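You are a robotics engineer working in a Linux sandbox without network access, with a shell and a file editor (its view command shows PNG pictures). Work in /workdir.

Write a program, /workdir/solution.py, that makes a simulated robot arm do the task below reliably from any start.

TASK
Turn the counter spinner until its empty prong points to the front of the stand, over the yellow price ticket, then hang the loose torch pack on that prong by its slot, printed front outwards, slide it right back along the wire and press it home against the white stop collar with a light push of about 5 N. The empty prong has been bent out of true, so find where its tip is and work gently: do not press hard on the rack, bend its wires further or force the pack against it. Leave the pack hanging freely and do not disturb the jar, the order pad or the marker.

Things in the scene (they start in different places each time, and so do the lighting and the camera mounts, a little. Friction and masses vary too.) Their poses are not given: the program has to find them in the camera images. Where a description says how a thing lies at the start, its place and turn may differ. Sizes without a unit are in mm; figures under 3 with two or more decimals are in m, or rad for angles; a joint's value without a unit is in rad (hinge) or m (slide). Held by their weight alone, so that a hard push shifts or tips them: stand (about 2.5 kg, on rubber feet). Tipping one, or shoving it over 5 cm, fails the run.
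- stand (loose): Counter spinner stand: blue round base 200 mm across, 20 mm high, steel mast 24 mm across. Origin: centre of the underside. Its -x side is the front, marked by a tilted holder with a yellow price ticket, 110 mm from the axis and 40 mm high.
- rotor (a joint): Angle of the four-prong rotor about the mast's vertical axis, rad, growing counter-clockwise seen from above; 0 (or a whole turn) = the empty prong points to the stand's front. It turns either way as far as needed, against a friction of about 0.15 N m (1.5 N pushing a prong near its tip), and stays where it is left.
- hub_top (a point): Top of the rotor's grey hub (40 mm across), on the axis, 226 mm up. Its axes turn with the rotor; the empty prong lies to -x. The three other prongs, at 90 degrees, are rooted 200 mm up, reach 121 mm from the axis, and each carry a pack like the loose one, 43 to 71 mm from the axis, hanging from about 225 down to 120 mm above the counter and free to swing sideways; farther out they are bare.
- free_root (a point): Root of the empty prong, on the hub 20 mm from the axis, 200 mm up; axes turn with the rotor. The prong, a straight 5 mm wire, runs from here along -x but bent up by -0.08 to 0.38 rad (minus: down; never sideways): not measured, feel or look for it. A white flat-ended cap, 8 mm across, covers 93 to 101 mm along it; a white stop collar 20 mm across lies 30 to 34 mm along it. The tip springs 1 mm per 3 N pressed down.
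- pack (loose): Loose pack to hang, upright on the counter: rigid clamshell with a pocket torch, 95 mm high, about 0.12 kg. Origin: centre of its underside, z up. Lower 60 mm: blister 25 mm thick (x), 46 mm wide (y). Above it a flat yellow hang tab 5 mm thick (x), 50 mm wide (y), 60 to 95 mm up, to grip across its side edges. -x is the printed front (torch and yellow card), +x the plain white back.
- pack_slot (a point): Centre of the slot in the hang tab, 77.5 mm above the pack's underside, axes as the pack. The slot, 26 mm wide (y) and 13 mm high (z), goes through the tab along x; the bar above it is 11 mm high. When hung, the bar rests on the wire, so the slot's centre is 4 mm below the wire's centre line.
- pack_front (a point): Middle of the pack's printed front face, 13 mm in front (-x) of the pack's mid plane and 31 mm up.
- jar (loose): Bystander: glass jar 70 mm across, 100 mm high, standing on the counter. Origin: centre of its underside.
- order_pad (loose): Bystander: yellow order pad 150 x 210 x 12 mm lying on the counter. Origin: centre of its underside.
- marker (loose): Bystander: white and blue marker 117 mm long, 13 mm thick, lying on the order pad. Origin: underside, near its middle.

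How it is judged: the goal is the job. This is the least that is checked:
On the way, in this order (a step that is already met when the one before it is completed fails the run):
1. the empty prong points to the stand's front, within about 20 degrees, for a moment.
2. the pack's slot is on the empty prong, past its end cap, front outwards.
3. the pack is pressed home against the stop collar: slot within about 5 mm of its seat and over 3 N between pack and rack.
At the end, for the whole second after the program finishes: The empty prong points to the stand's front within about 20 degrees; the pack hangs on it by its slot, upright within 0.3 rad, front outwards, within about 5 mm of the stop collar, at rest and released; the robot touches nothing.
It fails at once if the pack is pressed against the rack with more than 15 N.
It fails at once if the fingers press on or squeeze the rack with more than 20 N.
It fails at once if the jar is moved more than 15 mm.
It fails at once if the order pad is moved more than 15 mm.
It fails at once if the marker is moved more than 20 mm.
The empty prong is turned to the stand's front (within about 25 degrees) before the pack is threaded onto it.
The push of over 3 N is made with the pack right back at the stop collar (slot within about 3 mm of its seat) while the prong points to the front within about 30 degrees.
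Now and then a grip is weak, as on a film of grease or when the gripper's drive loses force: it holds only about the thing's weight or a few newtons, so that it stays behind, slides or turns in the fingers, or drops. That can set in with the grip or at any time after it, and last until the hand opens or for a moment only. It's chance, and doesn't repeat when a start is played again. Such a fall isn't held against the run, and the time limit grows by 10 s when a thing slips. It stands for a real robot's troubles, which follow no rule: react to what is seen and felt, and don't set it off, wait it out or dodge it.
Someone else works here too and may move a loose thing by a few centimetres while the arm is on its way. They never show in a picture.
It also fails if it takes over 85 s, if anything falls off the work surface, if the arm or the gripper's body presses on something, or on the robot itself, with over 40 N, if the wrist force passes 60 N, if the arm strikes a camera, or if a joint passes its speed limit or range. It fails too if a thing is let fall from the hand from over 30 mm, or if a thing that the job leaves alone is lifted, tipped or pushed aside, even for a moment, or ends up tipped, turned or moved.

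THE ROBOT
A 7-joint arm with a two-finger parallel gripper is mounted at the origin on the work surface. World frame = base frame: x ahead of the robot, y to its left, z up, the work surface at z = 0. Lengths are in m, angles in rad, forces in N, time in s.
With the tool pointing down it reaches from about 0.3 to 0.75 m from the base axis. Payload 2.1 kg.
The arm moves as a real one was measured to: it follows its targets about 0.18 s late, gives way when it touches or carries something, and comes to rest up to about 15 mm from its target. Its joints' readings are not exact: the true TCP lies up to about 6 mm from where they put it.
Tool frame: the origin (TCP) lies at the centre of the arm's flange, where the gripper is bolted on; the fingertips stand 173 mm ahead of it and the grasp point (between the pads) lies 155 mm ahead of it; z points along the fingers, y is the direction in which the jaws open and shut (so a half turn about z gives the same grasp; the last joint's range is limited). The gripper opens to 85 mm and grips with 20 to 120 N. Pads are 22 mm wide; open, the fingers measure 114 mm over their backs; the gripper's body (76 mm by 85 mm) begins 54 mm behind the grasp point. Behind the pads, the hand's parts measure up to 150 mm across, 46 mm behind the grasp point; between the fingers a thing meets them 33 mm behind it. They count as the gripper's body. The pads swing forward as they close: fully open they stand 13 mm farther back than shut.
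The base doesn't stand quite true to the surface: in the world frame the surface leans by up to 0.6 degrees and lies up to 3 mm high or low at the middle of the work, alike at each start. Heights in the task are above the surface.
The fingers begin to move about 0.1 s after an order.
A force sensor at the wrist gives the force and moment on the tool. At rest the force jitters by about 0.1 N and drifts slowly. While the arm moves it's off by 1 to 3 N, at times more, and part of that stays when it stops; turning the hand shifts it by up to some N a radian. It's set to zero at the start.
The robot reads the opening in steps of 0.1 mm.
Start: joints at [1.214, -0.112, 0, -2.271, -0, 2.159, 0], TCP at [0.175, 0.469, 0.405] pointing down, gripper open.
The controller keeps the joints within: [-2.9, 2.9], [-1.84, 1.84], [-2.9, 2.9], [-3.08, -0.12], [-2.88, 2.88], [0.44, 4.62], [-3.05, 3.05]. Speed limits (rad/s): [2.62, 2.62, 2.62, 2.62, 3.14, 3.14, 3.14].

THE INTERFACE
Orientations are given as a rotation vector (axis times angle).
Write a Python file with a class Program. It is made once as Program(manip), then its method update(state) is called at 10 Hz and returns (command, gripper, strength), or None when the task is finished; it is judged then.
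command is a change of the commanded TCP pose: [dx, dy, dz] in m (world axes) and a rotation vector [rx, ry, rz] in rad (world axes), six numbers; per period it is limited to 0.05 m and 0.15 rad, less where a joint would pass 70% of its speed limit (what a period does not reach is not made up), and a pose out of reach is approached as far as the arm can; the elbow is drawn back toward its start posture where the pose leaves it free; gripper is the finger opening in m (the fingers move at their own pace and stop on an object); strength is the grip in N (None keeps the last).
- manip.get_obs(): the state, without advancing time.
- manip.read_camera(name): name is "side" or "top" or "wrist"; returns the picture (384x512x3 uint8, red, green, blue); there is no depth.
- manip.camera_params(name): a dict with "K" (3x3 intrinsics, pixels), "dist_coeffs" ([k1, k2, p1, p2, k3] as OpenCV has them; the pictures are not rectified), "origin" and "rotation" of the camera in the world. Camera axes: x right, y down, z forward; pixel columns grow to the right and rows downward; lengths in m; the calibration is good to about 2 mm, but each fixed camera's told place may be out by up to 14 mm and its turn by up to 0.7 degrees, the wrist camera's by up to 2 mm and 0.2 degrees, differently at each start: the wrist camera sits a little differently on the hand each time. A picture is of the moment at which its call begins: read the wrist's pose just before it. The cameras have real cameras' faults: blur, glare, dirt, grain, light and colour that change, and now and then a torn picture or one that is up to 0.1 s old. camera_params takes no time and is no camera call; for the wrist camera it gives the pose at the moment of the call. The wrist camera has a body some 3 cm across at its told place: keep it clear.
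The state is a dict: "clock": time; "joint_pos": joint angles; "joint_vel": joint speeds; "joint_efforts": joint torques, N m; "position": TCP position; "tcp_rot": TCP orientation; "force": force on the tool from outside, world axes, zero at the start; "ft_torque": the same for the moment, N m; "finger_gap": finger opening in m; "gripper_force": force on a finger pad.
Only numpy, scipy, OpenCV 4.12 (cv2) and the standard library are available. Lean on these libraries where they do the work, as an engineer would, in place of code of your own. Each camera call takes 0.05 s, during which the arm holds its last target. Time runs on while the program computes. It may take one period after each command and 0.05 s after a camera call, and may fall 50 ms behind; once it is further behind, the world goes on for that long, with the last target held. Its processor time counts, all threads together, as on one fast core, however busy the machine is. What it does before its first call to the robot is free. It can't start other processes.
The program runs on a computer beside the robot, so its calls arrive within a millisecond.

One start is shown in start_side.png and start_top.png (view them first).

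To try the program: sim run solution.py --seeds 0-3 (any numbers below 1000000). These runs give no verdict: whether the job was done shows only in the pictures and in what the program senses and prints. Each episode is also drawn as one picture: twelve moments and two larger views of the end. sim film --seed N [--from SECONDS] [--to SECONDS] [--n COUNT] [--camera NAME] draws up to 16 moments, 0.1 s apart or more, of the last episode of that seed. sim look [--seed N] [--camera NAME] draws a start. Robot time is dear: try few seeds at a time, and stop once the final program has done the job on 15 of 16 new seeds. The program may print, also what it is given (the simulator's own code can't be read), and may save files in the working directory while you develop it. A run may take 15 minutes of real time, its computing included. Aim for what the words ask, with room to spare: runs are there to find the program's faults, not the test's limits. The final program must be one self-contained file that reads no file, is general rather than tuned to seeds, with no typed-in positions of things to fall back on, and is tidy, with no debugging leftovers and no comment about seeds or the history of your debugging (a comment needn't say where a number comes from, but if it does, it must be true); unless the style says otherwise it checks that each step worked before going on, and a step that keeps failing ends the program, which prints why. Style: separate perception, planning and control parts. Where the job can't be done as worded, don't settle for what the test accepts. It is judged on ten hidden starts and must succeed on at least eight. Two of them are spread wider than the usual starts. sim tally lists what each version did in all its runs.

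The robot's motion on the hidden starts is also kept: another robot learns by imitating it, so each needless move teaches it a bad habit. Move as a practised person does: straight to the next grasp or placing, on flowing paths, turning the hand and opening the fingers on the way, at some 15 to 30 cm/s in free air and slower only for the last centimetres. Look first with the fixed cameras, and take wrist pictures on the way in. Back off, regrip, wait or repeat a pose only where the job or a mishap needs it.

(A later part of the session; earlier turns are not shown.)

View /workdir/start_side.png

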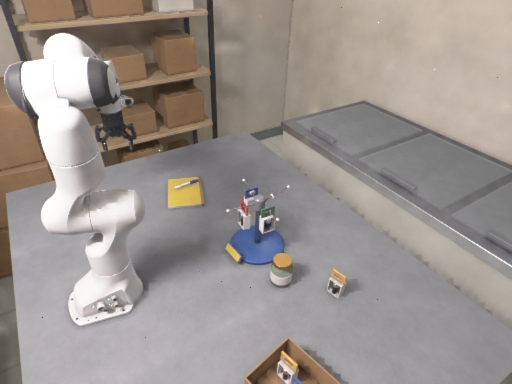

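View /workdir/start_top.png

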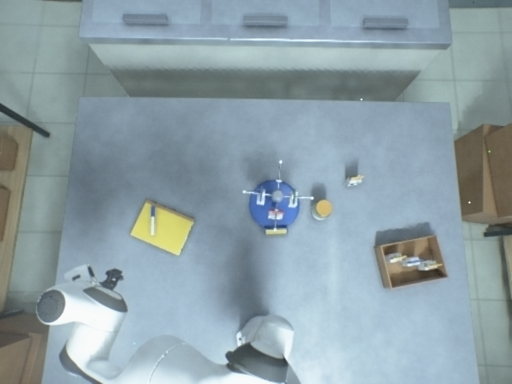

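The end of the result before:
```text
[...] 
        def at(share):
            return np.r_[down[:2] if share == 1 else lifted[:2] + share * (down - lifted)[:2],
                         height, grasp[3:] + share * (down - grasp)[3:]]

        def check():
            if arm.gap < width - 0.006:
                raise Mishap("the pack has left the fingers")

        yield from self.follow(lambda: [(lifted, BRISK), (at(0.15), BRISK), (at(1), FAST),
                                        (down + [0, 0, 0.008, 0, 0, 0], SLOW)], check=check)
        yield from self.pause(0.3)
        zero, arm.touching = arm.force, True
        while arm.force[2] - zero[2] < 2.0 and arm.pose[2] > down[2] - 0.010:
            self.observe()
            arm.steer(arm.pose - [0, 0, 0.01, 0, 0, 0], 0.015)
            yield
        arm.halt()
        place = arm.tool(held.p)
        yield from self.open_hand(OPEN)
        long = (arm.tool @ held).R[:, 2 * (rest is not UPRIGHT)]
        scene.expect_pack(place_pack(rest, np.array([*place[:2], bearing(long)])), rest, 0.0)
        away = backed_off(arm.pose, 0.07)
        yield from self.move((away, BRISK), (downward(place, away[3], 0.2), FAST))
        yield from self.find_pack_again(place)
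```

```bash
cd /workdir && sed -n 205,300p p3_scene.py; export OMP_NUM_THREADS=1 OPENBLAS_NUM_THREADS=1; python3 show.py 13 0 8 1; cat pic.py dbg.py tail.py
```

```bash
cd /workdir && cat p1_perc.py
```

```bash
cd /workdir && cat p2_fit.py; sim tally
```

```text
        noise[:6, :6] += np.outer(smear, smear)
        return noise

    def watch_turning_rack(self):
        self.rack_track.drift(Rack.spread(0, 0, 0.03, 0, 0, 0))
        self.watch_rack()

    def watch_rack(self):
        view, track = self.view, self.rack_track
        solids = pack_solids(self.tool @ self.pack) if self.in_hand else []
        area = track.search_area(Rack.spread(0.002, 0.002, 0.015, 0.025, 0.005, 0.00013),
                                 Rack.spread(0.007, 0.01, 0.1, 0.2, 0.03, 0.001))
        fixes = [fit_edges(view, Rack, track.state, area, solids)]
        guess = None if track.sure and best_fix(fixes, 0.55) else self.rack_by_colour()
        if guess is not None:
            if np.linalg.norm(guess[:2] - track.state[:2]) > 0.012:
                fixes = [best_fix(fixes, 0.55)]
            area = area + np.diag(Rack.spread([0.003, 0.003, 0], 0, 0.03, 0.03, 0, 0) ** 2)
            fixes.append(fit_edges(view, Rack, guess, area, solids))
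        elif not track.fixes:
            return
        noise = self.noise(Rack.spread(0.0004, 0.004, 0.004, 0.008, 0.008, 0.00025), track.state[:3])
        if any(fixes) and track.add(best_fix(fixes, 0.42), noise):
            self.rack_seen = self.clock
            self.watch_ticket(solids)

    def rack_by_colour(self):
        """The rack's state moved to where the picture shows its base and tabs, or None."""
        view, state = self.view, self.rack_track.state.copy()
        place = np.array([state[0], state[1], 0.0])
        if view.sees(place + ring(0.1, 0.02, 16)).mean() < 0.4:
            return None
        for reach, step in ((0.07, 0.01), (0.01, 0.002)):
            near = place + lattice(span(reach, step), span(reach, step), 0.0)
            place, score = best_match(view, BASE_STENCIL, near)
        if score < 0.25:
            return None
        state[:2] = place[:2]
        near = place + lattice(0.0, 0.0, state[Rack.YAW] + span(np.pi, np.pi / 120))
        scores = match(view, ROTOR_STENCIL[:6], near)
        if scores.max() > max(0.8, scores[len(scores) // 2] + 0.3):
            state[Rack.YAW] = near[scores.argmax(), 2]
        return state

    def watch_ticket(self, solids):
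        centre = self.stand.centre
        ticket = Frame(turn(self.front * EZ), centre)(lattice(-0.11, span(0.05, 0.0125), 0.032))
        packs = [(f, ((-0.056, -0.03, -0.085), (-0.02, 0.03, 0.015))) for f in self.rack.loaded]
        if not solids and self.rest is not None and self.view.sees(ticket, packs).all():
            near = centre + lattice(0.0, 0.0, self.front + span(0.5, 0.02))
            place, score = best_match(self.view, TICKET_STENCIL, near)
            if score > 0.4:
                self.fronts.append(place[2])

    def watch_jar(self):
        if self.jar is not None and self.view.sees(self.jar + ring(0.045, 0.1, 8)).all():
            near = self.jar + lattice(span(0.05, 0.005), span(0.05, 0.005), 0.0)
            scores = match(self.view, LID_STENCIL, near)
            if scores.max() > 0.6:
                self.jar = near[scores > scores.max() - 0.02].mean(0)

    def fit_pack(self, guess, sigma, attitude):
        """An edge fit of a pack in the world; None unless it lies on a yellow tab."""
        fix = fit_edges(self.view, lambda state: Pack(state, attitude), guess,
                        np.diag(np.square(sigma)))
        return fix if fix and tab_is_yellow(self.view, Pack(fix.state, attitude).frame) else None

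    def note_pack(self, fix, noise, parent=WORLD):
        if self.pack_track.add(fix, noise):
            self.facing += front_evidence(self.view, Pack(fix.state, self.attitude, parent).frame)

    def watch_loose_pack(self):
        view, track = self.view, self.pack_track
        frame = Pack(track.state, self.attitude).frame
        if not view.sees(frame(lattice(0.0, (-0.025, 0.025), 0.0))).any():
            return
        self.watch_jar()
        self.ignore_other_yellow(view, 0.005)
        upright = self.rest is UPRIGHT
        sigma = [0.003, 0.003, 0.002, 0.008, 0.008, 0.1] if upright else [0.003] * 3 + [0.06] * 3
        fixes = [self.fit_pack(track.state, sigma, self.attitude)] if track.fixes else []
        if not best_fix(fixes, 0.55):
            rest = Frame(self.attitude, frame.p * EZ)
            place = np.array([*frame.p[:2], track.state[5]])
            for reach, step, angle, notch in ((0.078, 0.006, 1.2, 0.3), (0.006, 0.002, 0.2, 0.05)):
                near = place + lattice(span(reach, step), span(reach, step), span(angle, notch))
                place, score = best_match(view, pack_stencil(rest), near)
            if score > 0.12:
                guess = np.array([*place[:2], track.state[2], 0, 0, place[2]])
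                fixes.append(self.fit_pack(guess, sigma, self.attitude))
        self.note_pack(best_fix(fixes, 0.38), self.noise([0.0004] * 3 + [0.008] * 3, frame.p))

    def search_counter(self):
        """Look for the pack anywhere in the wrist picture, standing or lying. True if found."""
        self.watch_jar()
        self.ignore_other_yellow(self.view, 0.005)
0.26 turn_rotor/p [179 462 255] 1.21 e [1.4 -2.4 0.6] F [0.2 0.1 -0.1] g85.3 tip [425.5 -15.7 215.1] [1.012 0.150] (0, 0) pk [372.1 -267.2 77.5] [0.00 0.00 0.00] (0, 0) 0.2  c137
0.41 turn_rotor/p [189 444 259] 1.19 e [2.4 -5.0 1.3] F [-0.5 0.5 0.6] g79.9 tip [425.5 -15.7 215.1] [1.012 0.150] (0, 0) pk [372.1 -267.2 77.5] [0.00 0.00 0.00] (0, 0) 0.2  c15
0.56 turn_rotor/p [205 416 266] 1.16 e [1.9 -8.1 3.9] F [0.6 1.5 -0.6] g59.0 tip [425.5 -15.7 215.1] [1.012 0.150] (0, 0) pk [372.1 -267.2 77.5] [0.00 0.00 0.00] (0, 0) 0.2  c13
0.71 turn_rotor/p [225 381 274] 1.13 e [1.5 -13.8 6.4] F [-0.1 1.8 0.1] g36.2 tip [425.5 -15.7 215.1] [1.012 0.150] (0, 0) pk [372.1 -267.2 77.5] [0.00 0.00 0.00] (0, 0) 0.2  c13
0.86 turn_rotor/p [246 346 282] 1.10 e [-0.0 -18.0 6.6] F [0.7 0.7 -0.0] g12.3 tip [425.5 -15.7 215.1] [1.012 0.150] (0, 0) pk [372.1 -267.2 77.5] [0.00 0.00 0.00] (0, 0) 0.2  c13
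1.01 turn_rotor/p [267 310 286] 1.06 e [-2.3 -18.3 4.6] F [0.6 1.1 -0.1] g0.0 tip [425.5 -15.7 215.1] [1.012 0.150] (0, 0) pk [372.1 -267.2 77.5] [0.00 0.00 0.00] (0, 0) 0.2  c12
1.16 turn_rotor/p [288 274 288] 1.03 e [-3.6 -16.2 1.6] F [-0.2 0.4 0.9] g0.0 tip [425.5 -15.7 215.1] [1.012 0.150] (0, 0) pk [372.1 -267.2 77.5] [0.00 0.00 0.00] (0, 0) 0.2  c14
1.31 turn_rotor/p [309 237 289] 1.00 e [-3.1 -14.3 -0.3] F [-1.1 1.4 -0.9] g0.0 tip [425.5 -15.7 215.1] [1.012 0.150] (0, 0) pk [372.1 -267.2 77.5] [0.00 0.00 0.00] (0, 0) 0.2  c13
1.46 turn_rotor/p [330 201 291] 0.96 e [-2.0 -12.9 -0.1] F [-0.2 1.4 -1.9] g0.0 tip [425.5 -15.7 215.1] [1.012 0.150] (0, 0) pk [372.1 -267.2 77.5] [0.00 0.00 0.00] (0, 0) 0.2  c18
1.61 turn_rotor/p [352 166 292] 0.92 e [-0.9 -12.0 1.0] F [-1.0 2.7 -1.0] g0.0 tip [424.0 -16.4 214.7] [0.973 0.150] (1, 0) pk [372.1 -267.2 77.5] [0.00 0.00 0.00] (0, 0) 0.2  c29
1.76 turn_rotor/p [370 134 293] 0.89 e [0.7 -11.1 1.6] F [-0.1 1.1 1.1] g0.0 tip [423.2 -16.0 215.8] [0.973 0.150] (2, 0) pk [372.1 -267.2 77.5] [0.00 0.00 0.00] (0, 0) 0.2  c29
1.91 turn_rotor/p [385 111 291] 0.87 e [2.5 -9.1 2.8] F [-0.6 -1.1 0.4] g0.0 tip [424.7 -15.1 221.7] [0.975 0.207] (3, 0) pk [372.1 -267.2 77.5] [0.00 0.00 0.00] (0, 0) 0.2  c31
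2.06 turn_rotor/p [394 97 279] 0.86 e [5.8 -5.7 4.1] F [0.1 -0.8 -0.7] g0.0 tip [428.0 -11.8 236.3] [0.977 0.350] (4, 0) pk [372.1 -267.2 77.5] [0.00 0.00 0.00] (0, 0) 0.2  c20
2.21 turn_rotor/p [396 93 261] 0.87 e [5.4 -3.7 -2.6] F [-0.3 -0.9 0.7] g0.0 tip [427.2 -11.5 237.9] [0.980 0.351] (5, 0) pk [372.1 -267.2 77.5] [0.00 0.00 0.00] (0, 0) 0.2  c21
2.36 turn_rotor/p [396 93 241] 0.87 e [1.4 -0.6 -7.2] F [0.0 -0.5 0.5] g0.0 tip [427.2 -11.4 238.1] [0.980 0.352] (6, 0) pk [372.1 -267.2 77.5] [0.00 0.00 0.00] (0, 0) 0.2  c20
2.51 turn_rotor/p [396 95 223] 0.87 e [-2.4 1.4 -8.1] F [0.0 -0.8 0.8] g0.0 tip [427.2 -11.4 238.1] [0.980 0.352] (6, 1) pk [372.1 -267.2 77.5] [0.00 0.00 0.00] (0, 0) 0.2  c29
2.66 turn_rotor/p [397 100 218] 0.88 e [-2.9 0.6 -5.6] F [0.8 -0.2 -0.3] g0.0 tip [427.2 -11.4 238.1] [0.980 0.352] (6, 1) pk [372.1 -267.2 77.5] [0.00 0.00 0.00] (0, 0) 0.2  c10
2.81 turn_rotor/p [400 113 218] 0.88 e [-5.4 -3.5 -11.3] F [0.8 -2.2 8.0] g-0.0 tip [427.2 -11.4 238.1] [0.980 0.352] (6, 1) pk [372.1 -267.2 77.5] [0.00 0.00 0.00] (0, 0) 0.2  c10
2.96 recover/open [404 104 233] 0.87 e [0.0 0.0 0.0] F [2.3 -4.2 9.6] g-0.0 tip [427.2 -11.4 238.1] [0.980 0.352] (6, 1) pk [372.1 -267.2 77.5] [0.00 0.00 0.00] (0, 0) 0.2  c10
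3.06 recover/open [404 104 233] 0.87 e [-2.7 -3.1 -0.2] F [1.2 -2.5 8.7] g-0.0 tip [427.2 -11.4 238.1] [0.980 0.352] (6, 1) pk [372.1 -267.2 77.5] [0.00 0.00 0.00] (0, 0) 0.2  c2
3.16 recover/open [404 104 233] 0.87 e [-3.8 -1.7 -0.4] F [-0.4 0.4 0.8] g13.3 tip [427.2 -11.4 238.1] [0.980 0.352] (6, 1) pk [372.1 -267.2 77.5] [0.00 0.00 0.00] (0, 0) 0.2  c2
3.26 recover/open [404 104 233] 0.87 e [0.4 -2.6 1.0] F [-6.1 5.8 2.2] g28.2 tip [427.2 -11.4 238.1] [0.980 0.352] (6, 1) pk [372.1 -267.2 77.5] [0.00 0.00 0.00] (0, 0) 0.2  c2
3.36 recover/open [404 104 233] 0.87 e [6.2 -7.1 2.5] F [-7.7 7.1 1.6] g43.1 tip [427.2 -11.4 238.1] [0.980 0.352] (6, 1) pk [372.1 -267.2 77.5] [0.00 0.00 0.00] (0, 0) 0.2  c2
3.46 recover/open [404 104 233] 0.87 e [9.8 -11.1 3.0] F [-8.5 7.8 0.2] g58.0 tip [427.2 -11.4 238.1] [0.980 0.352] (6, 1) pk [372.1 -267.2 77.5] [0.00 0.00 0.00] (0, 0) 0.2  c2
3.56 recover/open [404 104 233] 0.87 e [10.0 -11.3 3.2] F [-4.2 6.3 -0.8] g69.7 tip [427.2 -11.4 238.1] [0.980 0.352] (6, 1) pk [372.1 -267.2 77.5] [0.00 0.00 0.00] (0, 0) 0.2  c2
5.46  [395 109 227] 0.87 e [10.0 -11.3 3.2] F [-6.8 6.0 -0.4] g69.9 tip [427.2 -11.4 238.1] [0.980 0.352] (6, 15) pk [477.3 317.4 24.1] [0.00 0.00 0.00] (0, 0) 0.0  c1471
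exec(open('dbg.py').read())
log,pics=load(sys.argv[1]);T=[];f=float(sys.argv[2])
L=[l for l in log if l['pic'] is not None and pics[l['pic']]['name']=='wrist']
for t in map(float,sys.argv[3:]):
    l=min(L,key=lambda l:abs(l['st']['clock']-t));p=pics[l['pic']];v=viewof(p)
    P=Pack(l['pack'],l['att'],toolof(p['obs']) if l['in_hand'] else Frame(np.eye(3),np.zeros(3)))
    im=cv2.resize(p['im'][:,:,::-1],None,fx=f,fy=f,interpolation=cv2.INTER_CUBIC)
    draw(im,v,Rack(l['rack']).outline(v,pack_solids(P.frame)),f=f);draw(im,v,P.outline(v),(255,0,255),f)
    cv2.putText(im,'%.2f %s'%(l['st']['clock'],l['phase']),(5,20),0,.6,(0,160,0),2);T.append(im)
sheet(T,int(2048//(512*f)))
import pickle,time,glob,sys
exec(''.join(open(f).read() for f in sorted(glob.glob('p[0-6]_*.py'))))
np.set_printoptions(precision=3,suppress=True,linewidth=220)
def draw(im,v,o,col=(0,0,255),f=2):
    for u in v.project(o[0])[0]: cv2.circle(im,tuple(np.rint((u*f+(f-1)/2)*16).astype(int)),12,col,-1,cv2.LINE_AA,4)
def sheet(T,n,path='pics/a.png'):
    T=list(T)+[T[0]*0]*(-len(T)%n); cv2.imwrite(path,np.vstack([np.hstack(T[j:j+n]) for j in range(0,len(T),n)]))
def load(s):
    log,pics=pickle.load(open(f'data/run{s}.pkl','rb'))
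    for p in pics: b=np.frombuffer(p['im'],np.uint8);p['im']=b.reshape(384,512,3) if len(b)==384*512*3 else cv2.imdecode(b,1)
    return log,pics
def toolof(o): return Frame(turn(o['tcp_rot']),o['position'])
def viewof(p): return View(p['im'],p['params'],hand_solids(toolof(p['obs']),p['obs']['finger_gap']) if p['name']=='wrist' else ())
def fmt(a,k=1000,n=1): return '['+' '.join(f'{x*k:.{n}f}' for x in a)+']'

_rel=Program.release
def _release(self):
    yield from _rel(self)
    print('released %.1f'%self.arm.clock)
    yield from self.pause(3.0,lambda:None)
Program.release=_release
```

```text
# ======================================================================================
# Perception: pictures
# ======================================================================================

WORK_AREA = lattice(np.arange(0.2, 0.95, 0.02), span(0.7, 0.02), 0.0)
CUES = YELLOW, BLUE, RED, GREEN, LIGHT = range(5)


class View:
    """One picture with its camera, and the solids known to stand in the line of sight."""

    def __init__(self, picture, params, blockers=()):
        self.K, self.dist = np.asarray(params["K"]), np.asarray(params["dist_coeffs"])
        self.eye, self.R = np.asarray(params["origin"]), turn(params["rotation"])
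        self.blockers = list(blockers)
        self.rgb = cv2.GaussianBlur(picture.astype(np.float32), (0, 0), 0.7)
        self.grain = float(np.median(np.abs(np.diff(self.rgb[::8], axis=1))))
        pixels, inside = self.project(WORK_AREA)
        counter = self.at(self.rgb, pixels[inside]) if inside.sum() > 20 else self.rgb[:200:8, 256]
        self.grey = np.median(counter, axis=0) + 1.0
        r, g, b = (c / level for c, level in zip(cv2.split(self.rgb), self.grey))
        scale = 1.0 / (np.maximum(np.maximum(r, g), b) + 0.2)
        hues = (np.minimum(r, g) - b, np.minimum(b - r, 3 * (b - g)), r - g, g - np.maximum(r, b))
        self.cues = [np.clip(h * scale, 0, 0.3) / 0.3 for h in hues] + [(r + g + b) / 3]
        self.cues[RED] *= 1 - self.cues[YELLOW]

    def project(self, points):
        """Pixels of world points, and which of them fall inside the picture."""
        c = (points - self.eye) @ self.R
        depth = np.maximum(c[..., 2], 1e-3)
        x, y = c[..., 0] / depth, c[..., 1] / depth
        r2 = np.minimum(x * x + y * y, 1.5)
        k1, k2, p1, p2, k3 = self.dist
        radial = 1 + r2 * (k1 + r2 * (k2 + r2 * k3))
        u = self.K[0, 0] * (x * radial + 2 * p1 * x * y + p2 * (r2 + 2 * x * x)) + self.K[0, 2]
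        v = self.K[1, 1] * (y * radial + 2 * p2 * x * y + p1 * (r2 + 2 * y * y)) + self.K[1, 2]
        rows, cols = self.rgb.shape[:2]
        inside = (c[..., 2] > 0.02) & (u > 2) & (u < cols - 3) & (v > 2) & (v < rows - 3)
        return np.stack([u, v], -1), inside

    @staticmethod
    def at(image, pixels):
        """Interpolated values of an image at an (n, 2) or (m, n, 2) array of pixels."""
        grid = pixels.astype(np.float32).reshape(-1, pixels.shape[-2], 2)
        values = cv2.remap(image, grid, None, cv2.INTER_LINEAR, borderMode=cv2.BORDER_REPLICATE)
        return values.reshape(pixels.shape[:-1] + image.shape[2:])

    def cue(self, kind, points):
        pixels, inside = self.project(points)
        return self.at(self.cues[kind], pixels) * inside

    def ignore_yellow(self, points):
        """Blank the yellow cue within the outline of some points."""
        if ((points - self.eye) @ self.R[:, 2]).min() > 0.02:
            outline = cv2.convexHull(np.round(self.project(points)[0]).astype(np.int32))
            cv2.fillConvexPoly(self.cues[YELLOW], outline, 0.0)

    def sees(self, points, solids=()):
        """Which points are in the picture and not behind a box, given as (frame, corners)."""
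        seen = self.project(points)[1]
        solids = self.blockers + list(solids)
        if not solids:
            return seen
        inverse = np.array([frame.R.T for frame, _ in solids])
        origins = np.array([frame.p for frame, _ in solids])[..., None]
        corners = np.array([box for _, box in solids])[..., None]
        start, ray = inverse @ (points.T - origins), inverse @ (self.eye - points).T + 1e-12
        a, b = (corners[:, 0] + 1e-4 - start) / ray, (corners[:, 1] - 1e-4 - start) / ray
        enter, leave = np.minimum(a, b).max(1), np.maximum(a, b).min(1)
        return seen & ~((enter < leave) & (leave > 0) & (enter < 1)).any(0)


def hand_solids(tool, gap):
    """Boxes around the fingers, their links and the gripper's body."""
    half = gap / 2
    tip = 0.174 - 1.8 * gap ** 2
    boxes = [((-0.040, -0.045, 0.0), (0.040, 0.045, 0.072))]
    for side in (-1, 1):
        for x, y0, y1, z0, z1 in ((0.012, half, half + 0.016, 0.11, tip),
                                  (0.020, half - 0.003, half + 0.031, 0.07, tip - 0.042),
                                  (0.020, 0.7 * half, half + 0.046, 0.07, tip - 0.062),
                                  (0.020, 0.4 * half, 0.075, 0.06, tip - 0.082)):
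            low, high = sorted((side * y0, side * y1))
            boxes.append(((-x, low, z0), (x, high, z1)))
    return [(tool, box) for box in boxes]


def pack_solids(pack):
    return [(pack, box) for box in (BLISTER,) + TAB_BARS]


# ======================================================================================
# Perception: rough search by colour
# ======================================================================================
# A stencil is a list of (cue, weight, points in the thing's frame).

def ring(radius, height, count):
    return np.array([radius * heading(a) + height * EZ
                     for a in np.linspace(0, 2 * np.pi, count, endpoint=False)])


def match(view, stencil, places):
    """The stencil's score at each (x, y, yaw) on the counter."""
    c, s = np.cos(places[:, 2:]), np.sin(places[:, 2:])
    score = np.zeros(len(places))
    for cue, weight, points in stencil:
        x, y, z = points.T
        world = np.stack([places[:, :1] + c * x - s * y, places[:, 1:2] + s * x + c * y,
                          np.broadcast_to(z, (len(places), len(z)))], -1)
        score += weight * view.cue(cue, world).mean(1)
    return score


def best_match(view, stencil, places):
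    score = match(view, stencil, places)
    return places[score.argmax()], score.max()


BASE_STENCIL = [(BLUE, 1.0, np.vstack([ring(r, 0.02, 16) for r in (0.065, 0.085, 0.094)])),
                (BLUE, -1.0, np.vstack([ring(r, 0.012, 16) for r in (0.108, 0.120)]))]
TICKET_STENCIL = [(YELLOW, 1.0, lattice((-0.113, -0.108), span(0.036, 0.009), (0.028, 0.036))),
                  (YELLOW, -0.5, lattice(-0.110, (-0.060, -0.050, 0.050, 0.060), 0.032)),
                  (YELLOW, -0.5, lattice(-0.150, span(0.036, 0.018), 0.012))]


def rotor_stencil():
    """The hung packs' tabs: blue, red and green, counter-clockwise from the empty prong."""
    tab = lattice(-HUB_RADIUS - SEAT, span(0.021, 0.007), PRONG_HEIGHT + np.array([0.009, 0.016]))
    beside = lattice(-HUB_RADIUS - SEAT, (-0.033, 0.033), PRONG_HEIGHT + 0.013)
    stencil = []
    for quarter, cue, weight in ((1, BLUE, 0.3), (2, RED, 1.0), (3, GREEN, 1.0)):
        R = turn(quarter * np.pi / 2 * EZ)
        stencil += [(cue, weight, tab @ R.T), (cue, -weight / 2, beside @ R.T)]
    caps = ring(PRONG_REACH - 0.005, PRONG_HEIGHT + 0.015, 4)[[0, 1, 3]]
    around = np.vstack([caps @ turn(a * EZ).T for a in (-0.12, 0.12)])
    return stencil + [(LIGHT, 0.7, caps), (LIGHT, -0.7, around)]


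ROTOR_STENCIL = rotor_stencil()
ANGLES = span(np.pi, np.pi / 90)[1:]

StandSighting = namedtuple("StandSighting", "centre front rotor")


def find_stand(views):
    """The stand's axis and the yaws of its frame and of the rotor's; None if it is not seen.

    The views are shifted to agree on the axis, which takes up their calibration errors.
    """
    rough = WORK_AREA[sum(match(v, BASE_STENCIL, WORK_AREA) for v in views).argmax()]
    near = rough + lattice(span(0.036, 0.003), span(0.036, 0.003), 0.0)
    found = [(view,) + best_match(view, BASE_STENCIL, near) for view in views]
    found = [(view, place) for view, place, score in found if score > 0.3]
    if not found:
        return None
    centre = np.mean([place for _, place in found], 0)
    nearby = centre + lattice(span(0.004, 0.004), span(0.004, 0.004), ANGLES)
    ticket = rotor = 0.0
    for view, place in found:
        view.eye = view.eye + centre - place
        ticket = ticket + match(view, TICKET_STENCIL, centre + lattice(0.0, 0.0, ANGLES))
        rotor = rotor + match(view, ROTOR_STENCIL, nearby).reshape(9, -1).max(0)
    if ticket.max() < 0.15:
        return None
    return StandSighting(centre, ANGLES[ticket.argmax()], ANGLES[rotor.argmax()])


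LID_STENCIL = [(YELLOW, 1.0, np.vstack([ring(r, 0.098, 10) for r in (0.010, 0.022)])),
               (YELLOW, -1.0, ring(0.052, 0.095, 14))]


def find_jar(views):
    """The jar's axis, or None. Its lid is then ignored in these views."""
    near = lattice(span(0.016, 0.004), span(0.016, 0.004), 0.0)
    best, best_score = None, 0.45
    for spot in yellow_spots(views[0], 0.098):
        places, scores = zip(*(best_match(v, LID_STENCIL, spot + near) for v in views))
        if np.mean(scores) > best_score:
            best, best_score = places, np.mean(scores)
    if best is None:
        return None
    for view, place in zip(views, best):
        ignore_lid(view, place, 0.038)
    return np.mean(best, 0)


def ignore_lid(view, jar, radius):
    view.ignore_yellow(jar + np.vstack([ring(radius, z, 12) for z in (0.08, 0.102)]))


def ignore_ticket(view, stand):
    holder = lattice((-0.130, -0.095), (-0.055, 0.055), (0.008, 0.055))
    view.ignore_yellow(Frame(turn(stand.front * EZ), stand.centre)(holder))


# How a pack may rest on the counter: its frame for yaw 0, with the slot over the origin.
UPRIGHT = Frame(np.eye(3), SLOT_HEIGHT * EZ)
ON_FACE = Frame(turn(np.pi / 2 * EY), 0.0125 * EZ)
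ON_EDGE = Frame(turn(np.pi / 2 * EY) @ turn(np.pi / 2 * EZ), 0.024 * EZ)
TAB_FACE = np.vstack([lattice(0.0, span(0.021, 0.007), (-0.011, 0.010, 0.015)),
                      lattice(0.0, (-0.019, 0.019), 0.0)])


def pack_stencil(rest):
    """A yellow tab with no yellow around it, on a pale body."""
    halo = np.vstack([lattice(0.0, (-0.034, 0.034), (-0.01, 0.0, 0.012)),
                      lattice((-0.016, 0.016), span(0.02, 0.02), 0.028),
                      lattice(0.0, span(0.018, 0.018), (-0.03, 0.032))])
    return [(YELLOW, 1.0, rest(TAB_FACE)), (YELLOW, -1.2, rest(halo))]


def place_pack(rest, place):
    return Frame(turn(place[2] * EZ), place * [1, 1, 0]) @ rest


def yellow_spots(view, height):
    """Where the small yellow patches of a picture lie if they are at the given height."""
    mask = (view.cues[YELLOW] > 0.25).astype(np.uint8)
    _, _, stats, centroids = cv2.connectedComponentsWithStats(mask)
    small = centroids[1:][(stats[1:, 4] >= 4) & (stats[1:, 4] < 4000)]
    if not len(small):
        return np.zeros((0, 3))
    rays = cv2.undistortPoints(small[:, None], view.K, view.dist)[:, 0]
    rays = np.c_[rays, np.ones(len(rays))] @ view.R.T
    spots = view.eye + rays * (height - view.eye[2]) / np.minimum(rays[:, 2:], -1e-3)
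    reach = np.linalg.norm(spots[:, :2], axis=1)
    return spots[(spots[:, 0] > 0.15) & (reach > 0.25) & (reach < 0.9)] * [1, 1, 0]


def find_pack(views, rest=UPRIGHT):
    """Score and frame of the likeliest pack, give or take a half turn about its long axis.

    The first view must be from above: there the spare packs show in their brown carton.
    """
    near = lattice(span(0.012, 0.004), span(0.012, 0.004), ANGLES[::5]).reshape(49, -1, 3)
    stencil, tried, best = pack_stencil(rest), [], (0.0, None)
    for spot in np.vstack([yellow_spots(v, rest.p[2] + 0.005) for v in views]):
        if any(np.linalg.norm(spot - t) < 0.008 for t in tried) or cluttered(views[0], spot) > 0.4:
            continue
        tried.append(spot)
        scores = np.array([match(v, stencil, (spot + near).reshape(-1, 3)) for v in views])
        scores = scores.reshape(len(views), 49, -1)
        yaw = scores.max(1).sum(0).argmax()
        each = np.maximum(scores[:, :, yaw].max(1), 0.02)
        score = each.prod() ** (1 / len(views))
        if score > best[0]:
            place = np.average(spot + near[scores[:, :, yaw].argmax(1), yaw], 0, each)
            best = score, place_pack(rest, place)
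    return best


def cluttered(view, spot):
    """The share of a spot's surroundings that is yellow or brown, not bare counter."""
    around = spot + np.vstack([ring(0.05, 0.02, 12), ring(0.075, 0.02, 12)])
    return np.mean(view.cue(YELLOW, around) + view.cue(RED, around) > 0.35)
```

```text
# ======================================================================================
# Perception: exact poses from edges
# ======================================================================================
# A model turns a state vector into an outline: the points of its visible edges, their
# tangents, and the derivatives of the points with respect to the state.

def line_edge(a, b, step):
    count = max(2, round(np.linalg.norm(b - a) / step))
    share = (np.arange(count)[:, None] + 0.5) / count
    return a + share * (b - a), np.tile(unit(b - a), (count, 1))


def rod_edges(a, b, radius, eye, step, ends=False):
    """The silhouette of a cylinder, its two sides and if asked for its ends, traced with the
    cylinder on the left as the eye sees it."""
    axis = unit(b - a)
    side = unit(np.cross(axis, eye - a))
    facing = np.cross(side, axis)
    edges = [line_edge(a + radius * side, b + radius * side, step),
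             line_edge(b - radius * side, a - radius * side, step)]
    if ends:
        t = np.linspace(0.3, np.pi - 0.3, 10)[:, None]
        for end, sign in ((a, -1), (b, 1)):
            bulge = -facing if sign * axis @ (eye - end) > 0 else facing
            edges.append((end + radius * (np.cos(t) * side + np.sin(t) * bulge),
                          sign * (np.cos(t) * bulge - np.sin(t) * side)))
    return edges


def box_edges(box, eye, step, hole=False):
    """The edges of a box that border a face turned to the eye; for a hole, its two rims."""
    corners, edges = np.array(box), []
    faces = np.array([eye < corners[0], eye > corners[1]])
    for along in range(3):
        i, j = (along + 1) % 3, (along + 2) % 3
        for m, n in ((0, 0), (0, 1), (1, 0), (1, 1)):
            if (along > 0) if hole else (faces[m, i] or faces[n, j]):
                ends = corners.copy()
                ends[:, i], ends[:, j] = corners[m, i], corners[n, j]
                edges.append(line_edge(*ends, step))
    return edges


def stack(edges):
    return [np.vstack(part) for part in zip(*edges)]


def rigid_derivatives(points, pivot, axes):
    """How points move under shifts along, and turns about, the rows of axes."""
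    shifts = np.broadcast_to(axes, (len(points), 3, 3))
    return np.concatenate([shifts, np.cross(axes, (points - pivot)[:, None])], 1)


class Rack:
    """State: the axis point at prong height (3), the axis's lean (2), the rotor's yaw, the
    upward bend of each prong (4, the empty one first), and how much thicker than they are
    the wires and the white parts look (2)."""

    YAW, BEND, SWELL = 5, 6, 10

    def __init__(self, state):
        self.centre, self.yaw, self.bend = state[:3], state[self.YAW], state[self.BEND]
        self.swell = state[self.SWELL:]
        self.frame = Frame(turn([state[3], state[4], 0]) @ turn(self.yaw * EZ), self.centre)
        # A prong's frame lies at its root, with the wire along -x.
        self.prong, *self.loaded = (
            self.frame @ Frame(turn(k * np.pi / 2 * EZ), np.zeros(3))
            @ Frame(turn(state[self.BEND + k] * EY), -HUB_RADIUS * EX) for k in range(4))

    @staticmethod
    def spread(shift, lean, yaw, bend, other_bends, swell):
        """One figure for each part of the state."""
        return np.r_[np.ones(3) * shift, lean, lean, yaw, bend, [other_bends] * 3, swell, swell]

    def outline(self, view, solids=()):
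        solids = list(solids) + [(self.frame, ((-0.018, -0.018, -0.015), (0.018, 0.018, 0.026))),
                                 (self.prong, ((-0.033, -0.007, -0.007), (-0.031, 0.007, 0.007)))]
        solids += [(f, ((-0.040, -0.026, -0.030), (-0.029, 0.026, 0.015))) for f in self.loaded]
        parts = []
        for k, prong in enumerate([self.prong] + self.loaded):
            step = 0.005 if k else 0.003
            rods = [(0.008, COLLAR_BACK - 0.003, WIRE_RADIUS, step, False),
                    (0.040, CAP_START - 0.002, WIRE_RADIUS, step, False),
                    (CAP_START, PRONG_LENGTH, 0.004, step / 2, True)]
            if k == 0:
                rods.append((COLLAR_BACK, COLLAR_FACE, 0.010, 0.002, True))
            for a, b, radius, step, white in rods:
                points, tangents = stack(rod_edges(prong(-a * EX), prong(-b * EX), radius,
                                                   view.eye, step, white))
                kind = np.zeros((len(points), 6))
                kind[:, [k, 4 + white]] = 1
                parts.append((points, tangents, kind))
        points, tangents, kind = stack(parts)
        seen = view.sees(points, solids)
        points, tangents, kind = points[seen], tangents[seen], kind[seen]
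        rising = [np.cross(f.R[:, 1], points - f.p) for f in [self.prong] + self.loaded]
        outward = unit(np.cross(tangents, view.eye - points))
        slopes = np.concatenate([rigid_derivatives(points, self.centre, np.eye(3)),
                                 np.stack(rising + [outward] * 2, 1) * kind[..., None]], 1)
        return points + outward * (kind[:, 4:] @ self.swell)[:, None], tangents, slopes


class Pack:
    """State: the slot's centre (3) and a turn away from a given attitude (3), in a parent frame."""

    def __init__(self, state, attitude, parent=WORLD):
        self.local = Frame(turn(state[3:]) @ attitude, state[:3])
        self.parent, self.frame = parent, parent @ self.local

    def outline(self, view, solids=()):
        eye = self.frame.inv()(view.eye)
        points, tangents = stack(box_edges(TAB, eye, 0.003) + box_edges(SLOT, eye, 0.002, True)
                                 + box_edges(BLISTER, eye, 0.007))
        points, tangents = self.frame(points), tangents @ self.frame.R.T
        seen = view.sees(points, list(solids) + pack_solids(self.frame))
        slopes = rigid_derivatives(points, self.frame.p, self.parent.R.T)
        return points[seen], tangents[seen], slopes[seen]


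Edges = namedtuple("Edges", "strength offsets gains")


def find_edges(view, outline, reach, most):
    """The strongest few edges within reach of each outline point, along its normal.

    Gives their strengths (0..1) and offsets, and how far each point moves along its normal
    per unit of the state, all in pixels.
    """
    points, tangents, slopes = outline
    pixels = view.project(points)[0]
    along = unit(view.project(points + 1e-4 * tangents)[0] - pixels)
    normals = along[:, ::-1] * [1, -1]
    moved = view.project(points[:, None] + 1e-4 * slopes)[0] - pixels[:, None]
    gains = np.einsum("nkd,nd->nk", moved, normals) / 1e-4
    taps = pixels[:, None] + np.arange(-reach - 1.5, reach + 2)[:, None] * normals[:, None]
    colours = sum(view.at(view.rgb, taps + s * along[:, None]) for s in (-1, 0, 1)) / 3
    change = np.linalg.norm(np.diff(colours, axis=1), axis=2)
    before, here, after = change[:, :-2], change[:, 1:-1], change[:, 2:]
    peak = (here >= before) & (here > after)
    floor = 2.5 * view.grain + 0.02 * view.grey.mean() + 1.0
    strength = peak * here ** 2 / (here ** 2 + floor ** 2)
    offsets = np.arange(-reach, reach + 1) + (
        peak * 0.5 * (before - after) / np.minimum(before - 2 * here + after, -1e-6))
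    keep = np.argsort(-strength, axis=1)[:, :most]
    return Edges(*(np.take_along_axis(table, keep, 1).T.astype(np.float32, order="C")
                   for table in (strength, offsets)), gains)


def bell(x):
    return np.exp(-0.5 * np.minimum(x * x, 40))


def closeness(edges, steps, width):
    """For each trial step of the state, how well each edge agrees with it."""
    miss = edges.offsets - (steps @ edges.gains.T).astype(np.float32)[:, None]
    return edges.strength * bell(miss / width)


def snap(edges, steps, pull, stiffness, widths):
    """Improve each trial step by least squares on the nearest edges, as the width narrows."""
    for width in widths:
        weight = closeness(edges, steps, width)
        weight /= weight.sum(1, keepdims=True) + 0.15
        information = (edges.gains.T * weight.sum(1)[:, None]) @ edges.gains
        gradient = (weight * edges.offsets).sum(1) @ edges.gains + stiffness @ pull
        steps = np.linalg.solve(information + stiffness, gradient[..., None])[..., 0]
    return steps, information, closeness(edges, steps, 0.8).max(1).mean(1)


Fix = namedtuple("Fix", "state information support count")
DRAWS = np.random.default_rng(0).standard_normal((1500, 12)) * np.linspace(0, 1.5, 1500)[:, None]
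FEWEST_POINTS = 20


def fit_edges(view, model, guess, covariance, solids=()):
    """Fit a model near a guess: a random search over the likely states, then least squares."""
    outline = model(guess).outline(view, solids)
    if len(outline[0]) < FEWEST_POINTS:
        return None
    reach = 26
    edges = find_edges(view, outline, reach, 7)
    draws = DRAWS[:, :len(guess)]
    steps = draws @ np.linalg.cholesky(covariance).T
    some = np.arange(0, len(edges.gains), 1 + len(edges.gains) // 100)
    grid = np.arange(-reach, reach + 1, dtype=np.float32)[:, None, None]
    table = (edges.strength * bell((edges.offsets - grid) / 2)).max(1)
    rows = np.clip(np.rint(steps @ edges.gains[some].T).astype(int) + reach, 0, 2 * reach)
    scores = table[rows, some].mean(1) - 0.001 * (draws ** 2).sum(1)
    stiffness = np.linalg.inv(covariance)
    steps, _, support = snap(edges, steps[np.argsort(-scores)[:40]], 0 * guess, stiffness,
                             (2.5, 2.0, 1.5, 1.0, 0.8))
    state = guess + steps[np.argmax(support - 0.003 * ((steps @ stiffness) * steps).sum(1))]
    outline = model(state).outline(view, solids)
    if len(outline[0]) < FEWEST_POINTS:
        return None
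    steps, information, support = snap(find_edges(view, outline, 5, 3), 0 * guess[None],
                                       guess - state, stiffness, (1.5, 1.0, 0.8, 0.7, 0.7))
    return Fix(state + steps[0], information[0], support[0], len(outline[0]))


version 1, grab.py: 16 runs, on seeds 0-15; peak wrist force 0 N, highest fall 0 mm, largest shift of a thing to be left alone 0 mm
version 2, explore.py: 1 runs, on seeds 0; peak wrist force 1 N, highest fall 0 mm, largest shift of a thing to be left alone 0 mm
version 3, dev.py: 5 runs, on seeds 0,3,7,9,14; peak wrist force 6 N, highest fall 0 mm, largest shift of a thing to be left alone 0 mm
version 4, dev.py: 2 runs, on seeds 9,14; peak wrist force 9 N, highest fall 0 mm, largest shift of a thing to be left alone 0 mm
version 5, dev.py: 1 runs, on seeds 14; peak wrist force 6 N, highest fall 0 mm, largest shift of a thing to be left alone 0 mm
version 6, dev.py: 4 runs, on seeds 1-2,5,9; peak wrist force 6 N, highest fall 1 mm, largest shift of a thing to be left alone 0 mm
version 7, dev.py: 4 runs, on seeds 10-13; peak wrist force 19 N, highest fall 0 mm, largest shift of a thing to be left alone 0 mm
The program as it stands hasn't run.
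```

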